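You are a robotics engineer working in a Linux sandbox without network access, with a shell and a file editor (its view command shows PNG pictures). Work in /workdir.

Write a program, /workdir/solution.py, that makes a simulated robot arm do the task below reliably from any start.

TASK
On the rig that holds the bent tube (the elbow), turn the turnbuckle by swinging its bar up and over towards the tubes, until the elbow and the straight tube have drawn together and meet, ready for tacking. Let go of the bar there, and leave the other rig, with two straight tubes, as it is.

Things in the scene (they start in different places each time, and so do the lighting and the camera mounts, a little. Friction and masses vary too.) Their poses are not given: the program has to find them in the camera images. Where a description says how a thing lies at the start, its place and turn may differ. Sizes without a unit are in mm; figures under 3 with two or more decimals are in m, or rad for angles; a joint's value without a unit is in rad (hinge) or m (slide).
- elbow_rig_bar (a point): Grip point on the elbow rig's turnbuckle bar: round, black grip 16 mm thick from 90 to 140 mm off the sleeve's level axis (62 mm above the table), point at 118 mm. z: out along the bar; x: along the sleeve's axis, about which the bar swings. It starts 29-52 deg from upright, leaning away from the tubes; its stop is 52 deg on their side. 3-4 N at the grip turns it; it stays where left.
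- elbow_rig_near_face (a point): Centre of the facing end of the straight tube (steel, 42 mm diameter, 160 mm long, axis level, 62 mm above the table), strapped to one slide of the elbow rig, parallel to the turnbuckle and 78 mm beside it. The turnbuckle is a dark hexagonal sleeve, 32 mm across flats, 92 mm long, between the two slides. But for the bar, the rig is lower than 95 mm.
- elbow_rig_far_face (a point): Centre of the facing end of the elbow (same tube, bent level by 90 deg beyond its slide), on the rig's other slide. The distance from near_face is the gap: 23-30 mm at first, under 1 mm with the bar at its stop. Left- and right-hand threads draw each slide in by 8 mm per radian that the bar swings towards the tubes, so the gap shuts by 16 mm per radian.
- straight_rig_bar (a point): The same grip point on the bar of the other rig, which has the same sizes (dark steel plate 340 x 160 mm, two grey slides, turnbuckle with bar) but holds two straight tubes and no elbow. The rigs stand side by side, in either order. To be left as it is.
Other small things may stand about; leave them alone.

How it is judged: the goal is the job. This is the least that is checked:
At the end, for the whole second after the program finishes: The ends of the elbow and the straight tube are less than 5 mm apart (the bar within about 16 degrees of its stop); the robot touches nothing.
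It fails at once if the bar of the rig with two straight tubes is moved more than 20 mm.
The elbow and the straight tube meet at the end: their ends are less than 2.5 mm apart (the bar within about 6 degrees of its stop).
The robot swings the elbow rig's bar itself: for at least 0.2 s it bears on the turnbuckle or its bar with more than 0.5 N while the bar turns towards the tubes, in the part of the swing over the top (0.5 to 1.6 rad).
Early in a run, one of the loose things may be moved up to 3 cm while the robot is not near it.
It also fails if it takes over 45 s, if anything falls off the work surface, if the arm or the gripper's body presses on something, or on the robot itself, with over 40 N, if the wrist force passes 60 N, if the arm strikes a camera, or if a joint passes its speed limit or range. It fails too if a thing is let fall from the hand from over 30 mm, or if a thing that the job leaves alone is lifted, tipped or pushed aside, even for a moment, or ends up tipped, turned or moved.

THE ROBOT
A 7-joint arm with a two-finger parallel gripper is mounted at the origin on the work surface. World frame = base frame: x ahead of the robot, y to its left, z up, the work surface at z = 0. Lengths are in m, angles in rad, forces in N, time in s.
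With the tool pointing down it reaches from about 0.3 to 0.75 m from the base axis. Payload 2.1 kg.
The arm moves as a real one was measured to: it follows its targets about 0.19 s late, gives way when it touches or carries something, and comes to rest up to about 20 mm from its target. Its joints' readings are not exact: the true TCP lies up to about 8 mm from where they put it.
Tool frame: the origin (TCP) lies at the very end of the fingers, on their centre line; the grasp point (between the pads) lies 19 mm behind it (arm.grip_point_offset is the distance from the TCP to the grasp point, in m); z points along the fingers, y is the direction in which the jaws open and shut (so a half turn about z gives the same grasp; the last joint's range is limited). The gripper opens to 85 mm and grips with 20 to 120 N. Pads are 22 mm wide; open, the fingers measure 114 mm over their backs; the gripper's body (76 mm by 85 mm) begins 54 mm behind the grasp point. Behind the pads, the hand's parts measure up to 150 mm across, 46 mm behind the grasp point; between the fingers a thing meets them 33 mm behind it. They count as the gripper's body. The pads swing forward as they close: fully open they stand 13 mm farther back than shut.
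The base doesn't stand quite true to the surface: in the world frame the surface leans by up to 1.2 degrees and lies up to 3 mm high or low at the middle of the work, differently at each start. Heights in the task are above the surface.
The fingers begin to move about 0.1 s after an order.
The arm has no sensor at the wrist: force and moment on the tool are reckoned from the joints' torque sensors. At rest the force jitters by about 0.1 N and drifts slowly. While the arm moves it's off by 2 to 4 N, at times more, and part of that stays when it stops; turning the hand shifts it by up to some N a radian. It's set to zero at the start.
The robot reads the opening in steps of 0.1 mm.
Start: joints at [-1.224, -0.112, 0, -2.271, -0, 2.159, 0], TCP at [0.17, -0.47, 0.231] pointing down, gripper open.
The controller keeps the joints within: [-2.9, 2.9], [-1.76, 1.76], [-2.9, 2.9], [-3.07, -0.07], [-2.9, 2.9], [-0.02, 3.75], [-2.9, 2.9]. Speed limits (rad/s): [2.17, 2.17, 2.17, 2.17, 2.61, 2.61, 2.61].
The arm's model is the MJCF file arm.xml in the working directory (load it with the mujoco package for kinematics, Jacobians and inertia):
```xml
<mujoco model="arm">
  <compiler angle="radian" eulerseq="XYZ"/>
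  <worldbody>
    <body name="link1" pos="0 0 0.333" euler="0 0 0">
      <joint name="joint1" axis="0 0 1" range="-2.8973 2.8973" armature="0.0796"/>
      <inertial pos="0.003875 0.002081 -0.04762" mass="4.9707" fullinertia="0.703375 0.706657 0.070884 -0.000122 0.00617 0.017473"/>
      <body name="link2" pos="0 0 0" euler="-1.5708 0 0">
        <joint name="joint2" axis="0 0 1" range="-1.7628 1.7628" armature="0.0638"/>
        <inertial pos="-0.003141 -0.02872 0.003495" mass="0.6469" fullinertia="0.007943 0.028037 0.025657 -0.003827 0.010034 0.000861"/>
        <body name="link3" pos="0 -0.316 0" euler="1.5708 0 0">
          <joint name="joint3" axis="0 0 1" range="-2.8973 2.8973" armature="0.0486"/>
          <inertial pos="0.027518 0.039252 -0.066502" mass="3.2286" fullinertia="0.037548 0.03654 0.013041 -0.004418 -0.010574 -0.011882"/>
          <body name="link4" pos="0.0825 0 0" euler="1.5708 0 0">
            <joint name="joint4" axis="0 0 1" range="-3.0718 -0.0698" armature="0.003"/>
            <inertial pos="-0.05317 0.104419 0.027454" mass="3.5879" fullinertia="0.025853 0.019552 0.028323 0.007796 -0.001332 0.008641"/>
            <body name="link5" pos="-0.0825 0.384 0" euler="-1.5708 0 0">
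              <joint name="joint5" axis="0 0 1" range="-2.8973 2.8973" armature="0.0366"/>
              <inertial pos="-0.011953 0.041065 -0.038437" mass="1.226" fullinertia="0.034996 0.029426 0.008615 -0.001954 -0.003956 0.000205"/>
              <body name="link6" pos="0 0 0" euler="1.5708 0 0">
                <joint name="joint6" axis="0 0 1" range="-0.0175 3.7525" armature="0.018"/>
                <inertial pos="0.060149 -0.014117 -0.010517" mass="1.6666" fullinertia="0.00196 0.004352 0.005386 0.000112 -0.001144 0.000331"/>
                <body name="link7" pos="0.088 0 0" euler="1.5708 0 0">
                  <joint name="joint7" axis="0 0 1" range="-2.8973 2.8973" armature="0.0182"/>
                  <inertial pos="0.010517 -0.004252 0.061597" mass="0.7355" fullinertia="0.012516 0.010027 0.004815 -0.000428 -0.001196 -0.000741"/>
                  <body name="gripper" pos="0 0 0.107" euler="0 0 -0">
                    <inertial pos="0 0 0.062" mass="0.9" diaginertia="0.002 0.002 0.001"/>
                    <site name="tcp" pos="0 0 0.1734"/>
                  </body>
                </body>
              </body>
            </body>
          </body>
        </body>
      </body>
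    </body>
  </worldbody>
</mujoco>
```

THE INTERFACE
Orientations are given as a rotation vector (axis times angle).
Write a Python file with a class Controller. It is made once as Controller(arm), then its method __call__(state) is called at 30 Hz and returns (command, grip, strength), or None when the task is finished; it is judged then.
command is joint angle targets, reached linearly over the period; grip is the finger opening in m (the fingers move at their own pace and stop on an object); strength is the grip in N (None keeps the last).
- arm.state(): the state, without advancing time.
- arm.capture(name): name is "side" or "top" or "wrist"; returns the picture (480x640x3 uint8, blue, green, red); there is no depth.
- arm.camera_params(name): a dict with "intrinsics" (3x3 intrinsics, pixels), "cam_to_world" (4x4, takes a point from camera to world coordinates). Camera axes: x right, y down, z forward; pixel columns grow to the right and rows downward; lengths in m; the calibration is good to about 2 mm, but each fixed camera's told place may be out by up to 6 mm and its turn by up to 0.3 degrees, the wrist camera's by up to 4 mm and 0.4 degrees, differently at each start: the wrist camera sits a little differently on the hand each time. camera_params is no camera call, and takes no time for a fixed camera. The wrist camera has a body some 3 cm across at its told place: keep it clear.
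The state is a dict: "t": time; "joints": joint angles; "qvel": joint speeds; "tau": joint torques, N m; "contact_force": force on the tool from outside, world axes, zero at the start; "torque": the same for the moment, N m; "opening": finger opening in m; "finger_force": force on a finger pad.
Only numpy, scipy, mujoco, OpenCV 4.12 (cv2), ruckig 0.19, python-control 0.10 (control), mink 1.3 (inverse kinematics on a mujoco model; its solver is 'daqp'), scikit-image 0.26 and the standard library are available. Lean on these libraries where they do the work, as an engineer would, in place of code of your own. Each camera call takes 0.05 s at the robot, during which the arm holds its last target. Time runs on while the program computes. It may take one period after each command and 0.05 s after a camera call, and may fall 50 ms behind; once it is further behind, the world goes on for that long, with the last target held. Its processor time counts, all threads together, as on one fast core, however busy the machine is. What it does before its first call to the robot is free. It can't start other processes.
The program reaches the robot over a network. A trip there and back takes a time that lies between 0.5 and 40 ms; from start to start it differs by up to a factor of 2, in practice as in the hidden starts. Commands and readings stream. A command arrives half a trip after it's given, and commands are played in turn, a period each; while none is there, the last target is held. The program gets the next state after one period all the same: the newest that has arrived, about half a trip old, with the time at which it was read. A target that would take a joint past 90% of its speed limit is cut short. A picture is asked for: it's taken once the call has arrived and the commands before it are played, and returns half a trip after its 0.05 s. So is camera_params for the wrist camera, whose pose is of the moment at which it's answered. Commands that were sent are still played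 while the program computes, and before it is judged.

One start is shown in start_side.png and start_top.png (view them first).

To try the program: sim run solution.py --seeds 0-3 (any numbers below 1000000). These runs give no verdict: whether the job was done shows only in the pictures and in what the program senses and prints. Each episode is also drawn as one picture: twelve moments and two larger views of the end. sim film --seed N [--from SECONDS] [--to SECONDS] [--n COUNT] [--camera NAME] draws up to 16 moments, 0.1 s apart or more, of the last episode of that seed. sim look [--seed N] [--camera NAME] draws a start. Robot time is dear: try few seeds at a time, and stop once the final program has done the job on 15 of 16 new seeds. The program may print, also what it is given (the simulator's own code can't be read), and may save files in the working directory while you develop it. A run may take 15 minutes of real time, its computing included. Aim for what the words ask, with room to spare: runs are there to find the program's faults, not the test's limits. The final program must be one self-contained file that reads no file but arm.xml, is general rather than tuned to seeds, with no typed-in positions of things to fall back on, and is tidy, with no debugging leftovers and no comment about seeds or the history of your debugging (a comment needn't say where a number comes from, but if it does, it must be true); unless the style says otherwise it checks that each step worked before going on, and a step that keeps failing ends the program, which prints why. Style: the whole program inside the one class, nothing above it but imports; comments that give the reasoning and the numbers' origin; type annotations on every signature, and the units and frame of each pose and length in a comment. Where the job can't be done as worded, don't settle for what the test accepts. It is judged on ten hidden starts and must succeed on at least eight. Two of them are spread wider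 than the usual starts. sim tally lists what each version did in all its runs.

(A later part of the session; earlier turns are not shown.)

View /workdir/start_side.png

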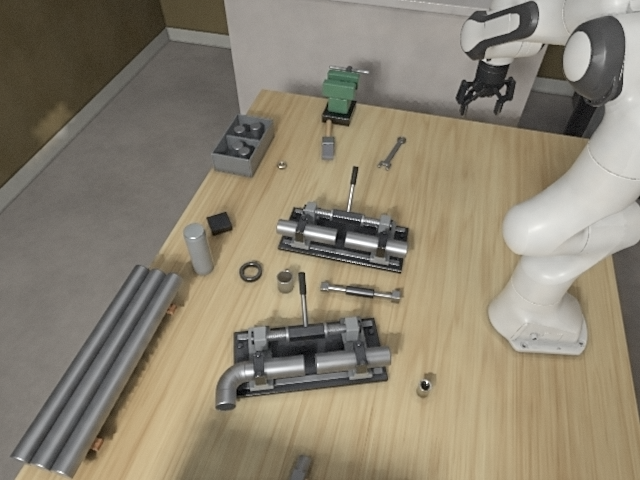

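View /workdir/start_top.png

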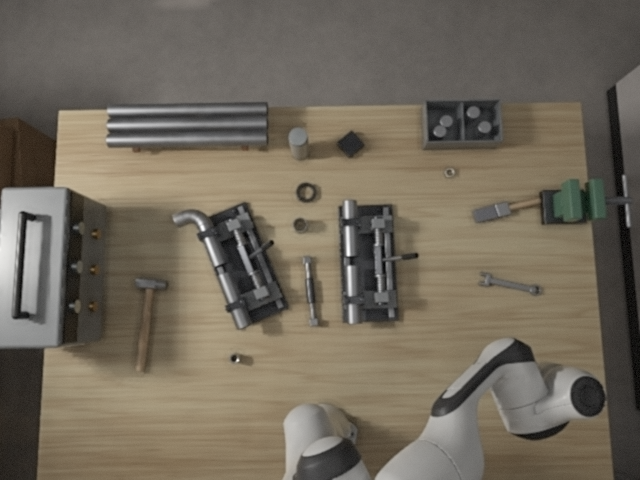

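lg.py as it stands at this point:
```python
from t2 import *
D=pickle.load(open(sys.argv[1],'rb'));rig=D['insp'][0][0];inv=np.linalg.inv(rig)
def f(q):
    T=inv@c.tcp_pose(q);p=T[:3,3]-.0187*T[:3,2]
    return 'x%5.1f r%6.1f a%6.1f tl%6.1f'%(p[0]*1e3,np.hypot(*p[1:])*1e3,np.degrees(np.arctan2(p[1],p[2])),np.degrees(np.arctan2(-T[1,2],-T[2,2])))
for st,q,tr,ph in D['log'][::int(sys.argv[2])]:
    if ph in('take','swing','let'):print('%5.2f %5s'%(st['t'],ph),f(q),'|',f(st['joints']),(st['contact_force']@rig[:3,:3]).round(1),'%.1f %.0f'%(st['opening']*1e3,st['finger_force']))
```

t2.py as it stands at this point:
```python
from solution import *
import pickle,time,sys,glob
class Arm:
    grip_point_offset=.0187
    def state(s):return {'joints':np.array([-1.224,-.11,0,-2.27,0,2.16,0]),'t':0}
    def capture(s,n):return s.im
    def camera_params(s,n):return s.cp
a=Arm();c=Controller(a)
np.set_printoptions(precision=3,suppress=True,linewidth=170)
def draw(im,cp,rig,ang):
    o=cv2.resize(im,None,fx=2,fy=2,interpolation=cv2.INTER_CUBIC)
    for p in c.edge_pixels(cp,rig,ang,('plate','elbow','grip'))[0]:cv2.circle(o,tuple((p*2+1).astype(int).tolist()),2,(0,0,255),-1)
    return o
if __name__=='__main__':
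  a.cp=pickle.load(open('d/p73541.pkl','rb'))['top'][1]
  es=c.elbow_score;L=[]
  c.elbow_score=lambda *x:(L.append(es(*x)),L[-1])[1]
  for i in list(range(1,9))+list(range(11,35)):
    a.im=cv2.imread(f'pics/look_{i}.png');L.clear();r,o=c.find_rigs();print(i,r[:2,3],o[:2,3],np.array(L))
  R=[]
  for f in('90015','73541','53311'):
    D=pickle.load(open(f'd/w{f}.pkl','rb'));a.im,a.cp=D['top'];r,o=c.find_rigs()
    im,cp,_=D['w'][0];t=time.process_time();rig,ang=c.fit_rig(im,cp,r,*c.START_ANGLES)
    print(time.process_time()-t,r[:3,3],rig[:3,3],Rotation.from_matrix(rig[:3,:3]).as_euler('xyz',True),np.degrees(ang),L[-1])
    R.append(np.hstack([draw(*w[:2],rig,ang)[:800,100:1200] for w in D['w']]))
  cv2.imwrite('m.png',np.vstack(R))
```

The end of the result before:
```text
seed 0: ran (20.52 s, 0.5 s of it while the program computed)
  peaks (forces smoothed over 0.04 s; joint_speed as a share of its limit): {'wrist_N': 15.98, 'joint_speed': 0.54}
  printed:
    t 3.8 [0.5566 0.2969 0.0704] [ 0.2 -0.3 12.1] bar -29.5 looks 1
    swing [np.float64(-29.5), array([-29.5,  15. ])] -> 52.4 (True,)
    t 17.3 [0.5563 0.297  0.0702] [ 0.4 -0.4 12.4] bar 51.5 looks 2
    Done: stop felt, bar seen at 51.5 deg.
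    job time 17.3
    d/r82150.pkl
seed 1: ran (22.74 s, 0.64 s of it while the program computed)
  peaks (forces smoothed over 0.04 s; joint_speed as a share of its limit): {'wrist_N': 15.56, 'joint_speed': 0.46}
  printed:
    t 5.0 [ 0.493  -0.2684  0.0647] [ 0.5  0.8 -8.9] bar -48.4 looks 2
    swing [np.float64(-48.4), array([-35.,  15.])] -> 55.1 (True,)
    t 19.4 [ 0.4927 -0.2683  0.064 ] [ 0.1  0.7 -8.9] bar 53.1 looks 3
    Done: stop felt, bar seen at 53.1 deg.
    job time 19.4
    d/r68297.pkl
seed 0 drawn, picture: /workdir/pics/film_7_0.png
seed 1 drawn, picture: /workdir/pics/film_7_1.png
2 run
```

```bash
cd /workdir; python lg.py d/r82150.pkl 5; python lg.py d/r68297.pkl 5; cat > v.py <<'E'
from t2 import *
R=[]
for f in sys.argv[1:]:
    D=pickle.load(open(f'd/r{f}.pkl','rb'));L=D['looks']
    R.append(np.hstack([cv2.resize(draw(*L[-3][:2],*D['insp'][0]),(640,480),interpolation=3),cv2.resize(draw(*L[-2][:2],*D['insp'][-1]),(640,480),interpolation=3),L[-1][0]]))
cv2.imwrite('m.png',np.vstack(R))
E
python v.py 82150 68297
```

View /workdir/m.png

View /workdir/pics/film_7_1.png

```text
 4.03  take x -0.5 r 268.3 a   7.6 tl   0.1 | x -0.9 r 262.2 a   7.8 tl   0.0 [-0.5  0.5 -1. ] 85.0 0
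 4.20  take x -0.5 r 259.6 a   6.5 tl  -1.6 | x -0.9 r 262.1 a   7.8 tl   0.0 [-0.3  0.9 -0.7] 68.1 0
 4.37  take x -0.6 r 237.1 a   2.9 tl  -6.6 | x -0.4 r 259.0 a   7.6 tl  -0.5 [-1.2  1.2 -0.3] 60.0 0
 4.53  take x -0.3 r 208.4 a  -4.6 tl -14.5 | x -1.6 r 244.2 a   5.8 tl  -4.1 [-0.   2.8  1.1] 60.0 0
 4.70  take x  0.3 r 188.0 a -15.4 tl -22.4 | x  1.0 r 215.9 a  -0.4 tl -11.2 [0.  1.9 2.4] 60.0 0
 4.87  take x  0.3 r 180.9 a -24.8 tl -27.4 | x  5.2 r 189.1 a -12.2 tl -19.3 [ 0.2 -0.1  1.5] 60.0 0
 5.03  take x  0.0 r 180.0 a -29.1 tl -29.3 | x  5.2 r 178.1 a -24.9 tl -25.3 [ 1.6 -1.7  2.3] 60.0 0
 5.20  take x  0.0 r 180.0 a -29.5 tl -29.5 | x  3.5 r 176.3 a -31.7 tl -28.0 [ 0.2 -1.3  1.8] 60.0 0
 5.37  take x  0.0 r 180.0 a -29.5 tl -29.5 | x  3.2 r 174.6 a -32.4 tl -28.6 [0.7 0.1 3. ] 60.0 0
 5.53  take x -0.0 r 179.9 a -29.5 tl -29.5 | x  3.5 r 173.9 a -31.8 tl -28.7 [ 0.8 -1.3  2.3] 60.0 0
 5.70  take x -0.0 r 176.8 a -29.5 tl -29.5 | x  4.0 r 174.0 a -31.6 tl -28.8 [ 0.6 -1.5  1.9] 60.0 0
 5.87  take x -0.0 r 166.6 a -29.5 tl -29.5 | x  4.5 r 173.9 a -30.9 tl -29.0 [ 1.5 -0.7  3.3] 60.0 0
 6.03  take x -0.0 r 153.3 a -29.5 tl -29.5 | x  3.3 r 169.2 a -30.3 tl -29.3 [ 1.1 -0.4  3.3] 60.0 0
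 6.20  take x -0.0 r 140.0 a -29.5 tl -29.5 | x  0.6 r 159.0 a -29.9 tl -29.5 [ 1.7 -1.4  3.4] 60.0 0
 6.37  take x  0.0 r 127.5 a -29.5 tl -29.5 | x -2.9 r 147.9 a -29.2 tl -29.5 [ 1.2 -1.1  3.4] 60.0 0
 6.53  take x -0.0 r 120.8 a -29.5 tl -29.5 | x -5.2 r 136.9 a -28.4 tl -29.4 [ 0.3 -1.3  3.2] 60.0 0
 6.70  take x -0.0 r 120.0 a -29.5 tl -29.5 | x -5.2 r 127.0 a -28.5 tl -29.4 [1.5 0.2 2.8] 60.0 0
 6.87  take x -0.0 r 120.0 a -29.5 tl -29.5 | x -4.9 r 121.7 a -29.3 tl -29.3 [0.1 0.9 2.8] 60.0 0
 7.03  take x -0.0 r 120.0 a -29.5 tl -29.5 | x -4.7 r 120.3 a -29.8 tl -29.4 [ 0.1 -0.8  2.8] 60.0 0
 7.20  take x -0.0 r 120.0 a -29.5 tl -29.5 | x -4.6 r 120.3 a -29.8 tl -29.4 [0.3 0.3 3.3] 60.0 0
 7.37  take x -0.0 r 120.0 a -29.5 tl -29.5 | x -4.4 r 120.3 a -29.7 tl -29.4 [ 0.2 -0.1  3.2] 60.0 0
 7.53  take x -0.0 r 120.0 a -29.5 tl -29.5 | x -3.3 r 120.3 a -29.7 tl -29.4 [ 1.5 -0.3  3.2] 60.0 0
 7.70  take x -0.0 r 120.0 a -29.5 tl -29.5 | x -1.8 r 120.2 a -29.7 tl -29.4 [1.2 0.1 2.7] 51.8 0
 7.87  take x -0.0 r 120.0 a -29.5 tl -29.5 | x -1.2 r 119.8 a -29.7 tl -29.4 [ 1.4 -0.1  2.9] 26.8 0
 8.03  take x -0.0 r 120.0 a -29.5 tl -29.5 | x -1.8 r 119.9 a -29.8 tl -29.5 [-4.2 -1.7  4.9] 15.5 22
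 8.20  take x -0.0 r 120.0 a -29.5 tl -29.5 | x -1.8 r 119.9 a -29.8 tl -29.5 [-3.6 -2.6  7. ] 15.5 22
 8.37  take x -0.0 r 120.0 a -29.5 tl -29.5 | x -1.8 r 119.8 a -29.8 tl -29.5 [-3.9 -2.8  7.2] 15.5 22
 8.53 swing x  0.0 r 120.0 a -29.4 tl -29.4 | x -1.8 r 119.9 a -29.8 tl -29.5 [-3.9 -2.6  7.4] 15.5 22
 8.70 swing x  0.0 r 120.0 a -28.1 tl -28.7 | x -1.8 r 119.9 a -29.7 tl -29.5 [-3.8 -2.7  7.3] 15.5 22
 8.87 swing x  0.0 r 120.0 a -25.3 tl -27.2 | x -1.9 r 119.8 a -29.7 tl -29.5 [-3.9 -4.2  8.3] 15.5 22
 9.03 swing x -0.0 r 120.0 a -21.1 tl -24.9 | x -1.9 r 119.8 a -29.3 tl -28.8 [-3.3 -6.3  7.2] 15.5 22
 9.20 swing x  0.0 r 120.0 a -16.8 tl -22.6 | x -1.9 r 120.0 a -26.8 tl -26.7 [-3.4 -7.1  7.2] 15.5 21
 9.37 swing x -0.0 r 120.0 a -12.5 tl -20.2 | x -1.9 r 120.3 a -23.6 tl -23.9 [-2.6 -7.2  5.5] 15.5 22
 9.53 swing x -0.0 r 120.0 a  -8.2 tl -17.9 | x -2.0 r 120.7 a -20.4 tl -21.2 [-2.7 -8.8  6.6] 15.5 22
 9.70 swing x -0.0 r 120.0 a  -3.9 tl -15.5 | x -2.0 r 121.0 a -17.1 tl -18.6 [-3.1 -9.4  6.9] 15.5 22
 9.87 swing x -0.0 r 120.0 a   0.4 tl -13.2 | x -2.2 r 121.4 a -13.1 tl -16.1 [-3.6 -8.2  6.9] 15.5 22
10.03 swing x -0.0 r 120.0 a   4.7 tl -10.8 | x -2.4 r 121.8 a  -8.4 tl -13.7 [-1.4 -5.9  4.9] 15.5 22
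10.20 swing x -0.0 r 120.0 a   9.0 tl  -8.5 | x -2.6 r 122.3 a  -3.8 tl -11.3 [ 0.  -6.7  3.4] 15.5 22
10.37 swing x -0.0 r 120.0 a  13.3 tl  -6.1 | x -2.7 r 122.8 a   0.7 tl  -9.0 [-1.1 -6.2  6.4] 15.5 22
10.53 swing x -0.0 r 120.0 a  17.6 tl  -3.8 | x -2.8 r 123.2 a   5.4 tl  -6.8 [-1.5 -6.2  6.9] 15.5 22
10.70 swing x -0.0 r 120.0 a  21.9 tl  -1.4 | x -3.0 r 123.6 a  10.2 tl  -4.6 [-0.3 -4.8  8.4] 15.5 22
10.87 swing x -0.0 r 120.0 a  26.2 tl   0.9 | x -3.1 r 124.1 a  14.8 tl  -2.4 [-1.5 -4.5  7.8] 15.5 22
11.03 swing x -0.0 r 120.0 a  30.5 tl   3.2 | x -3.3 r 124.5 a  19.3 tl  -0.2 [-1.1 -3.8  7.4] 15.5 22
11.20 swing x -0.0 r 120.0 a  34.8 tl   5.6 | x -3.5 r 124.9 a  23.8 tl   2.1 [-1.2 -2.9  7. ] 15.5 22
11.37 swing x -0.0 r 120.0 a  39.1 tl   7.9 | x -3.6 r 125.2 a  28.3 tl   4.3 [-1.5 -3.3  8.4] 15.5 22
11.53 swing x -0.0 r 120.0 a  43.4 tl  10.3 | x -3.8 r 125.6 a  32.8 tl   6.6 [-0.7 -1.8  8.9] 15.5 22
11.70 swing x -0.0 r 120.0 a  47.6 tl  12.6 | x -4.0 r 126.0 a  37.3 tl   8.8 [-0.3 -1.7  7.4] 15.5 22
11.87 swing x -0.0 r 120.0 a  50.6 tl  14.2 | x -4.1 r 126.2 a  41.8 tl  11.0 [-1.3 -0.4  6. ] 15.5 22
12.03 swing x -0.0 r 120.0 a  52.1 tl  15.0 | x -4.2 r 126.5 a  46.1 tl  12.8 [-0.8 -0.3  5.9] 15.5 22
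12.20 swing x -0.0 r 120.0 a  53.3 tl  15.0 | x -4.2 r 126.6 a  49.2 tl  13.7 [-1.4  0.6  6.1] 15.5 21
12.37 swing x -0.0 r 120.0 a  54.4 tl  15.0 | x -4.3 r 126.6 a  50.8 tl  13.9 [-2.3  0.9  7.1] 15.5 21
12.53 swing x -0.0 r 120.0 a  55.6 tl  15.0 | x -4.3 r 126.7 a  51.7 tl  13.9 [-1.1  0.8  5.9] 15.5 21
12.70 swing x -0.0 r 120.0 a  56.7 tl  15.0 | x -4.3 r 126.7 a  52.3 tl  14.0 [-2.1 -0.2  7.4] 15.5 21
12.87 swing x -0.0 r 120.0 a  57.9 tl  15.0 | x -4.3 r 126.7 a  52.3 tl  14.1 [-2.2 -0.8  8.2] 15.5 21
13.03 swing x -0.0 r 120.0 a  59.0 tl  15.0 | x -4.3 r 126.7 a  52.3 tl  14.1 [-2.2 -1.7  9.3] 15.5 21
13.20 swing x -0.0 r 120.0 a  60.1 tl  15.0 | x -4.3 r 126.7 a  52.3 tl  14.2 [-2.5 -2.3 10.6] 15.5 21
13.37 swing x -0.0 r 120.0 a  61.3 tl  15.0 | x -4.3 r 126.7 a  52.4 tl  14.3 [-3.7 -3.1 11.7] 15.5 21
13.53 swing x -0.0 r 120.0 a  62.4 tl  15.0 | x -4.3 r 126.7 a  52.4 tl  14.4 [-4.2 -3.  12.6] 15.5 21
13.70   let x -0.3 r 120.5 a  61.7 tl  15.0 | x -4.3 r 126.7 a  52.4 tl  14.5 [-4.3 -4.2 13.4] 15.5 22
13.87   let x -2.7 r 123.9 a  56.0 tl  14.6 | x -4.3 r 126.7 a  52.4 tl  14.5 [-4.1 -4.  12. ] 15.5 21
14.03   let x -4.3 r 126.7 a  52.5 tl  14.4 | x -4.3 r 126.9 a  52.3 tl  14.5 [-3.6 -3.   7.5] 15.5 21
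14.20   let x -4.3 r 126.7 a  52.4 tl  14.4 | x -4.2 r 126.9 a  52.3 tl  14.5 [-3.3 -2.9  5.5] 15.5 21
14.37   let x -4.3 r 126.7 a  52.4 tl  14.4 | x -4.8 r 125.5 a  52.9 tl  14.6 [ 0.7 -0.3 -1.6] 33.8 0
14.53   let x -4.3 r 126.7 a  52.4 tl  14.4 | x -5.3 r 123.9 a  53.7 tl  14.7 [ 0.4 -1.  -1.2] 58.6 0
14.70   let x -4.3 r 126.7 a  52.4 tl  14.4 | x -5.4 r 123.8 a  53.7 tl  14.7 [ 0.2 -1.  -2.1] 81.6 0
14.87   let x -4.3 r 126.8 a  52.4 tl  14.4 | x -5.4 r 123.7 a  53.7 tl  14.7 [ 0.2 -0.7 -2.1] 84.9 0
15.03   let x -4.4 r 130.1 a  51.3 tl  14.4 | x -5.3 r 123.7 a  53.7 tl  14.7 [ 0.4 -0.9 -2.1] 84.9 0
15.20   let x -4.4 r 141.6 a  47.9 tl  14.4 | x -5.3 r 123.9 a  53.7 tl  14.7 [-0.1 -1.2 -1.8] 84.9 0
15.37   let x -4.5 r 158.3 a  43.9 tl  14.4 | x -2.2 r 128.8 a  52.7 tl  14.5 [-0.2 -1.  -4. ] 84.9 0
15.53   let x -4.5 r 172.3 a  41.3 tl  14.4 | x  0.2 r 141.8 a  49.0 tl  14.5 [ 0.3 -0.9 -3.7] 84.9 0
15.70   let x -4.5 r 177.6 a  40.5 tl  14.4 | x  0.8 r 158.9 a  44.8 tl  14.7 [ 0.7  0.5 -1.1] 84.9 0
 5.22  take x -0.1 r 284.7 a -27.2 tl  -0.4 | x  0.9 r 280.5 a -28.1 tl   0.5 [-2.  -1.1  0.5] 85.0 0
 5.38  take x -0.6 r 270.3 a -28.9 tl  -4.1 | x  0.2 r 280.0 a -28.0 tl   0.4 [-2.  -1.   0.8] 63.4 0
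 5.55  take x -1.5 r 239.2 a -32.9 tl -13.0 | x -1.9 r 270.4 a -27.9 tl  -1.8 [-1.7 -0.2  1.4] 60.0 0
 5.72  take x -1.4 r 206.4 a -38.1 tl -23.8 | x -5.0 r 244.4 a -29.7 tl  -9.0 [-2.4 -0.9  0.5] 60.0 0
 5.88  take x -0.5 r 185.8 a -42.3 tl -31.9 | x -7.2 r 209.9 a -35.1 tl -19.0 [-2.4 -1.3 -1.6] 60.0 0
 6.05  take x -0.0 r 179.3 a -43.9 tl -34.8 | x -7.4 r 182.4 a -42.6 tl -28.0 [-1.5 -2.8 -3.3] 60.0 0
 6.22  take x -0.0 r 178.9 a -44.0 tl -35.0 | x -6.1 r 170.7 a -47.9 tl -32.6 [-2.4 -2.4 -4. ] 60.0 0
 6.38  take x -0.0 r 178.9 a -44.0 tl -35.0 | x -3.3 r 170.5 a -48.2 tl -33.6 [-2.5 -2.5 -3.7] 60.0 0
 6.55  take x  0.0 r 178.8 a -44.0 tl -35.0 | x -1.3 r 174.2 a -47.1 tl -33.5 [-1.2 -0.9 -3.8] 60.0 0
 6.72  take x -0.0 r 175.8 a -44.1 tl -35.0 | x -0.9 r 175.1 a -46.7 tl -33.6 [-2.2 -2.  -4.1] 60.0 0
 6.88  take x -0.0 r 165.7 a -44.7 tl -35.0 | x -0.2 r 174.4 a -46.0 tl -34.0 [-1.9 -1.7 -4.4] 60.0 0
 7.05  take x -0.0 r 152.6 a -45.5 tl -35.0 | x  1.6 r 171.9 a -45.3 tl -34.4 [-0.8 -3.4 -4.2] 60.0 0
 7.22  take x -0.0 r 139.5 a -46.5 tl -35.0 | x  0.6 r 162.5 a -44.6 tl -35.4 [-1.4 -2.3 -2.9] 60.0 0
 7.38  take x -0.0 r 127.3 a -47.6 tl -35.0 | x -0.1 r 148.5 a -45.2 tl -35.9 [-2.  -3.3 -3.4] 60.0 0
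 7.55  take x -0.0 r 120.8 a -48.3 tl -35.0 | x  0.7 r 133.0 a -47.0 tl -35.9 [-1.8 -2.8 -3.8] 60.0 0
 7.72  take x -0.0 r 120.0 a -48.4 tl -35.0 | x  1.2 r 121.3 a -48.9 tl -35.7 [-1.7 -1.9 -2.8] 60.0 0
 7.88  take x -0.0 r 120.0 a -48.4 tl -35.0 | x  1.5 r 117.4 a -50.0 tl -35.5 [-1.4 -2.6 -3.7] 60.0 0
 8.05  take x -0.0 r 120.0 a -48.4 tl -35.0 | x  1.8 r 117.8 a -50.2 tl -35.3 [-1.8 -2.5 -2.9] 60.0 0
 8.22  take x -0.0 r 120.0 a -48.4 tl -35.0 | x  1.6 r 119.1 a -49.4 tl -35.2 [-1.7 -1.4 -4.4] 60.0 0
 8.38  take x -0.0 r 120.0 a -48.4 tl -35.0 | x  0.9 r 120.0 a -48.6 tl -35.1 [-2.  -2.3 -3.4] 60.0 0
 8.55  take x -0.0 r 120.0 a -48.4 tl -35.0 | x  0.3 r 120.3 a -48.3 tl -35.0 [-2.2 -2.1 -3.4] 60.0 0
 8.72  take x -0.0 r 120.0 a -48.4 tl -35.0 | x -0.1 r 120.0 a -48.2 tl -35.0 [-2.4 -2.2 -3.9] 51.8 0
 8.88  take x -0.0 r 120.0 a -48.4 tl -35.0 | x -0.2 r 119.8 a -48.2 tl -35.0 [-2.4 -2.1 -3.3] 26.8 0
 9.05  take x -0.0 r 120.0 a -48.4 tl -35.0 | x  1.5 r 119.9 a -48.1 tl -35.0 [-0.8 -3.9 -4.4] 15.4 25
 9.22  take x -0.0 r 120.0 a -48.4 tl -35.0 | x  1.5 r 119.9 a -48.1 tl -35.0 [-0.6 -3.9 -3.9] 15.4 25
 9.38  take x -0.0 r 120.0 a -48.4 tl -35.0 | x  1.5 r 119.9 a -48.1 tl -35.0 [-1.  -3.9 -4.1] 15.4 25
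 9.55 swing x -0.0 r 120.0 a -48.4 tl -35.0 | x  1.5 r 119.9 a -48.1 tl -35.0 [-0.7 -3.7 -4.1] 15.4 25
 9.72 swing x -0.0 r 120.0 a -47.1 tl -34.3 | x  1.5 r 119.9 a -48.1 tl -35.0 [-0.6 -3.6 -3.9] 15.4 25
 9.88 swing x -0.0 r 120.0 a -44.2 tl -32.9 | x  1.6 r 119.9 a -48.1 tl -35.0 [-2.7 -4.3 -4.1] 15.4 25
10.05 swing x -0.0 r 120.0 a -40.1 tl -30.8 | x  1.7 r 120.0 a -47.8 tl -34.4 [-1.9 -4.7 -3. ] 15.4 24
10.22 swing x -0.0 r 120.0 a -35.8 tl -28.7 | x  1.8 r 120.1 a -45.7 tl -32.7 [-3.1 -6.2 -4.9] 15.4 22
10.38 swing x -0.0 r 120.0 a -31.5 tl -26.6 | x  2.0 r 120.4 a -42.8 tl -30.3 [-4.7 -6.1 -3.6] 15.4 21
10.55 swing x -0.0 r 120.0 a -27.2 tl -24.4 | x  2.1 r 120.7 a -39.9 tl -27.8 [-4.6 -7.6 -4.5] 15.4 21
10.72 swing x -0.0 r 120.0 a -22.9 tl -22.3 | x  2.2 r 121.0 a -37.0 tl -25.3 [-4.4 -8.8 -3.2] 15.4 21
10.88 swing x -0.0 r 120.0 a -18.6 tl -20.1 | x  2.3 r 121.4 a -33.9 tl -22.9 [-3.5 -9.3 -3.2] 15.4 21
11.05 swing x -0.0 r 120.0 a -14.3 tl -18.0 | x  2.3 r 121.8 a -30.2 tl -20.6 [-5.  -9.1 -1.1] 15.4 21
11.22 swing x -0.0 r 120.0 a -10.0 tl -15.9 | x  2.4 r 122.3 a -25.9 tl -18.5 [ -5.8 -10.3  -0.2] 15.4 21
11.38 swing x -0.0 r 120.0 a  -5.7 tl -13.7 | x  2.4 r 122.8 a -21.4 tl -16.3 [-5.  -8.6  2.3] 15.4 22
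11.55 swing x -0.0 r 120.0 a  -1.4 tl -11.6 | x  2.4 r 123.3 a -17.0 tl -14.2 [-5.8 -8.7  3.1] 15.4 22
11.72 swing x -0.0 r 120.0 a   2.9 tl  -9.4 | x  2.4 r 123.8 a -12.5 tl -12.0 [-6.  -9.2  4.2] 15.4 22
11.88 swing x -0.0 r 120.0 a   7.2 tl  -7.3 | x  2.5 r 124.3 a  -8.0 tl  -9.9 [-5.7 -8.1  5.4] 15.4 22
12.05 swing x -0.0 r 120.0 a  11.5 tl  -5.2 | x  2.5 r 124.9 a  -3.3 tl  -7.8 [-6.5 -8.7  7.9] 15.4 22
12.22 swing x -0.0 r 120.0 a  15.8 tl  -3.0 | x  2.5 r 125.4 a   1.3 tl  -5.7 [-7.  -6.6  8.5] 15.4 23
12.38 swing x -0.0 r 120.0 a  20.1 tl  -0.9 | x  2.5 r 126.0 a   6.0 tl  -3.6 [-6.4 -6.6  9. ] 15.4 23
12.55 swing x -0.0 r 120.0 a  24.4 tl   1.3 | x  2.5 r 126.6 a  10.8 tl  -1.5 [-6.3 -5.9 11. ] 15.4 23
12.72 swing x -0.0 r 120.0 a  28.7 tl   3.4 | x  2.5 r 127.1 a  15.5 tl   0.6 [-7.8 -5.1 11.7] 15.4 23
12.88 swing x -0.0 r 120.0 a  33.0 tl   5.5 | x  2.4 r 127.7 a  20.3 tl   2.7 [-6.8 -3.1 12.2] 15.4 24
13.05 swing x -0.0 r 120.0 a  37.3 tl   7.7 | x  2.4 r 128.2 a  25.0 tl   4.9 [-7.6 -1.  13.4] 15.4 24
13.22 swing x  0.0 r 120.0 a  41.6 tl   9.8 | x  2.4 r 128.8 a  29.8 tl   7.0 [-6.9 -0.4 14.1] 15.4 24
13.38 swing x  0.0 r 120.0 a  45.9 tl  12.0 | x  2.3 r 129.4 a  34.3 tl   9.2 [-4.9 -0.7 11.9] 15.4 24
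13.55 swing x  0.0 r 120.0 a  49.6 tl  13.8 | x  2.3 r 129.8 a  38.2 tl  11.5 [-3.   1.2 10.6] 15.4 23
13.72 swing x  0.0 r 120.0 a  51.6 tl  14.8 | x  2.3 r 130.2 a  42.2 tl  13.4 [-4.3  1.6 10.5] 15.4 23
13.88 swing x -0.0 r 120.0 a  52.8 tl  15.0 | x  2.2 r 130.5 a  45.5 tl  14.5 [-3.8  2.1 10.5] 15.4 23
14.05 swing x -0.0 r 120.0 a  53.9 tl  15.0 | x  2.2 r 130.7 a  47.4 tl  14.8 [-3.4  2.6 11.8] 15.4 23
14.22 swing x -0.0 r 120.0 a  55.1 tl  15.0 | x  2.2 r 130.7 a  48.4 tl  14.8 [-2.7  3.4 10.9] 15.4 23
14.38 swing x -0.0 r 120.0 a  56.2 tl  15.0 | x  2.2 r 130.8 a  49.4 tl  14.8 [-4.7  2.5 10.5] 15.4 23
14.55 swing x -0.0 r 120.0 a  57.4 tl  15.0 | x  2.2 r 130.9 a  50.6 tl  14.8 [-3.8  3.6 10.6] 15.4 23
14.72 swing x -0.0 r 120.0 a  58.5 tl  15.0 | x  2.1 r 131.0 a  52.0 tl  14.8 [-2.9  3.4 11.4] 15.4 23
14.88 swing x -0.0 r 120.0 a  59.6 tl  15.0 | x  2.1 r 131.0 a  53.4 tl  14.7 [-3.9  4.4 10.5] 15.4 23
15.05 swing x -0.0 r 120.0 a  60.8 tl  15.0 | x  2.1 r 131.1 a  54.7 tl  14.7 [-4.4  3.9 10.3] 15.4 23
15.22 swing x -0.0 r 120.0 a  61.9 tl  15.0 | x  2.2 r 131.2 a  55.1 tl  14.8 [-5.8  2.6 15.1] 15.4 23
15.38 swing x -0.0 r 120.0 a  63.1 tl  15.0 | x  2.1 r 131.1 a  55.1 tl  14.9 [-5.4  2.1 15.3] 15.4 24
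15.55 swing x -0.0 r 120.0 a  64.2 tl  15.0 | x  2.1 r 131.2 a  55.1 tl  15.0 [-5.5  1.7 15.7] 15.4 24
15.72   let x  0.5 r 121.7 a  62.5 tl  15.0 | x  2.2 r 131.2 a  55.1 tl  15.1 [-5.7  1.4 16.2] 15.4 24
15.88   let x  1.8 r 128.4 a  56.9 tl  15.0 | x  2.2 r 131.2 a  55.2 tl  15.1 [-6.1  1.3 15.6] 15.4 24
16.05   let x  2.2 r 131.2 a  55.1 tl  15.0 | x  2.2 r 131.3 a  55.1 tl  15.1 [-4.9  0.7  9. ] 15.4 23
16.22   let x  2.2 r 131.2 a  55.1 tl  15.0 | x  2.2 r 131.3 a  55.1 tl  15.1 [-4.7  0.   8.3] 15.4 23
16.38   let x  2.2 r 131.2 a  55.1 tl  15.0 | x  1.5 r 130.1 a  55.8 tl  15.0 [-1.7 -0.6  1.1] 38.7 0
16.55   let x  2.2 r 131.2 a  55.1 tl  15.0 | x  1.0 r 129.3 a  56.4 tl  15.0 [-2.1  0.7  1.5] 63.3 0
16.72   let x  2.2 r 131.2 a  55.1 tl  15.0 | x  1.0 r 129.3 a  56.4 tl  15.0 [-2.2  0.6  2.2] 84.5 0
16.88   let x  2.2 r 131.4 a  55.0 tl  15.0 | x  1.0 r 129.3 a  56.4 tl  15.0 [-2.1  0.2  1.7] 84.9 0
17.05   let x  2.2 r 136.0 a  53.4 tl  15.0 | x  1.0 r 129.3 a  56.4 tl  15.0 [-2.3  0.3  1.9] 84.9 0
17.22   let x  2.2 r 148.7 a  49.6 tl  15.0 | x  1.2 r 129.4 a  56.3 tl  15.0 [-2.7  0.6  1.5] 84.9 0
17.38   let x  2.2 r 165.2 a  45.8 tl  15.0 | x  4.6 r 133.7 a  54.5 tl  15.1 [-1.9  0.  -1. ] 84.9 0
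17.55   let x  2.2 r 177.5 a  43.4 tl  15.0 | x  6.9 r 147.3 a  50.2 tl  15.3 [-2.1  1.1 -0.2] 84.9 0
17.72   let x  2.2 r 181.1 a  42.8 tl  15.0 | x  7.7 r 163.8 a  46.2 tl  15.5 [-1.5  1.8  1.1] 84.9 0
```

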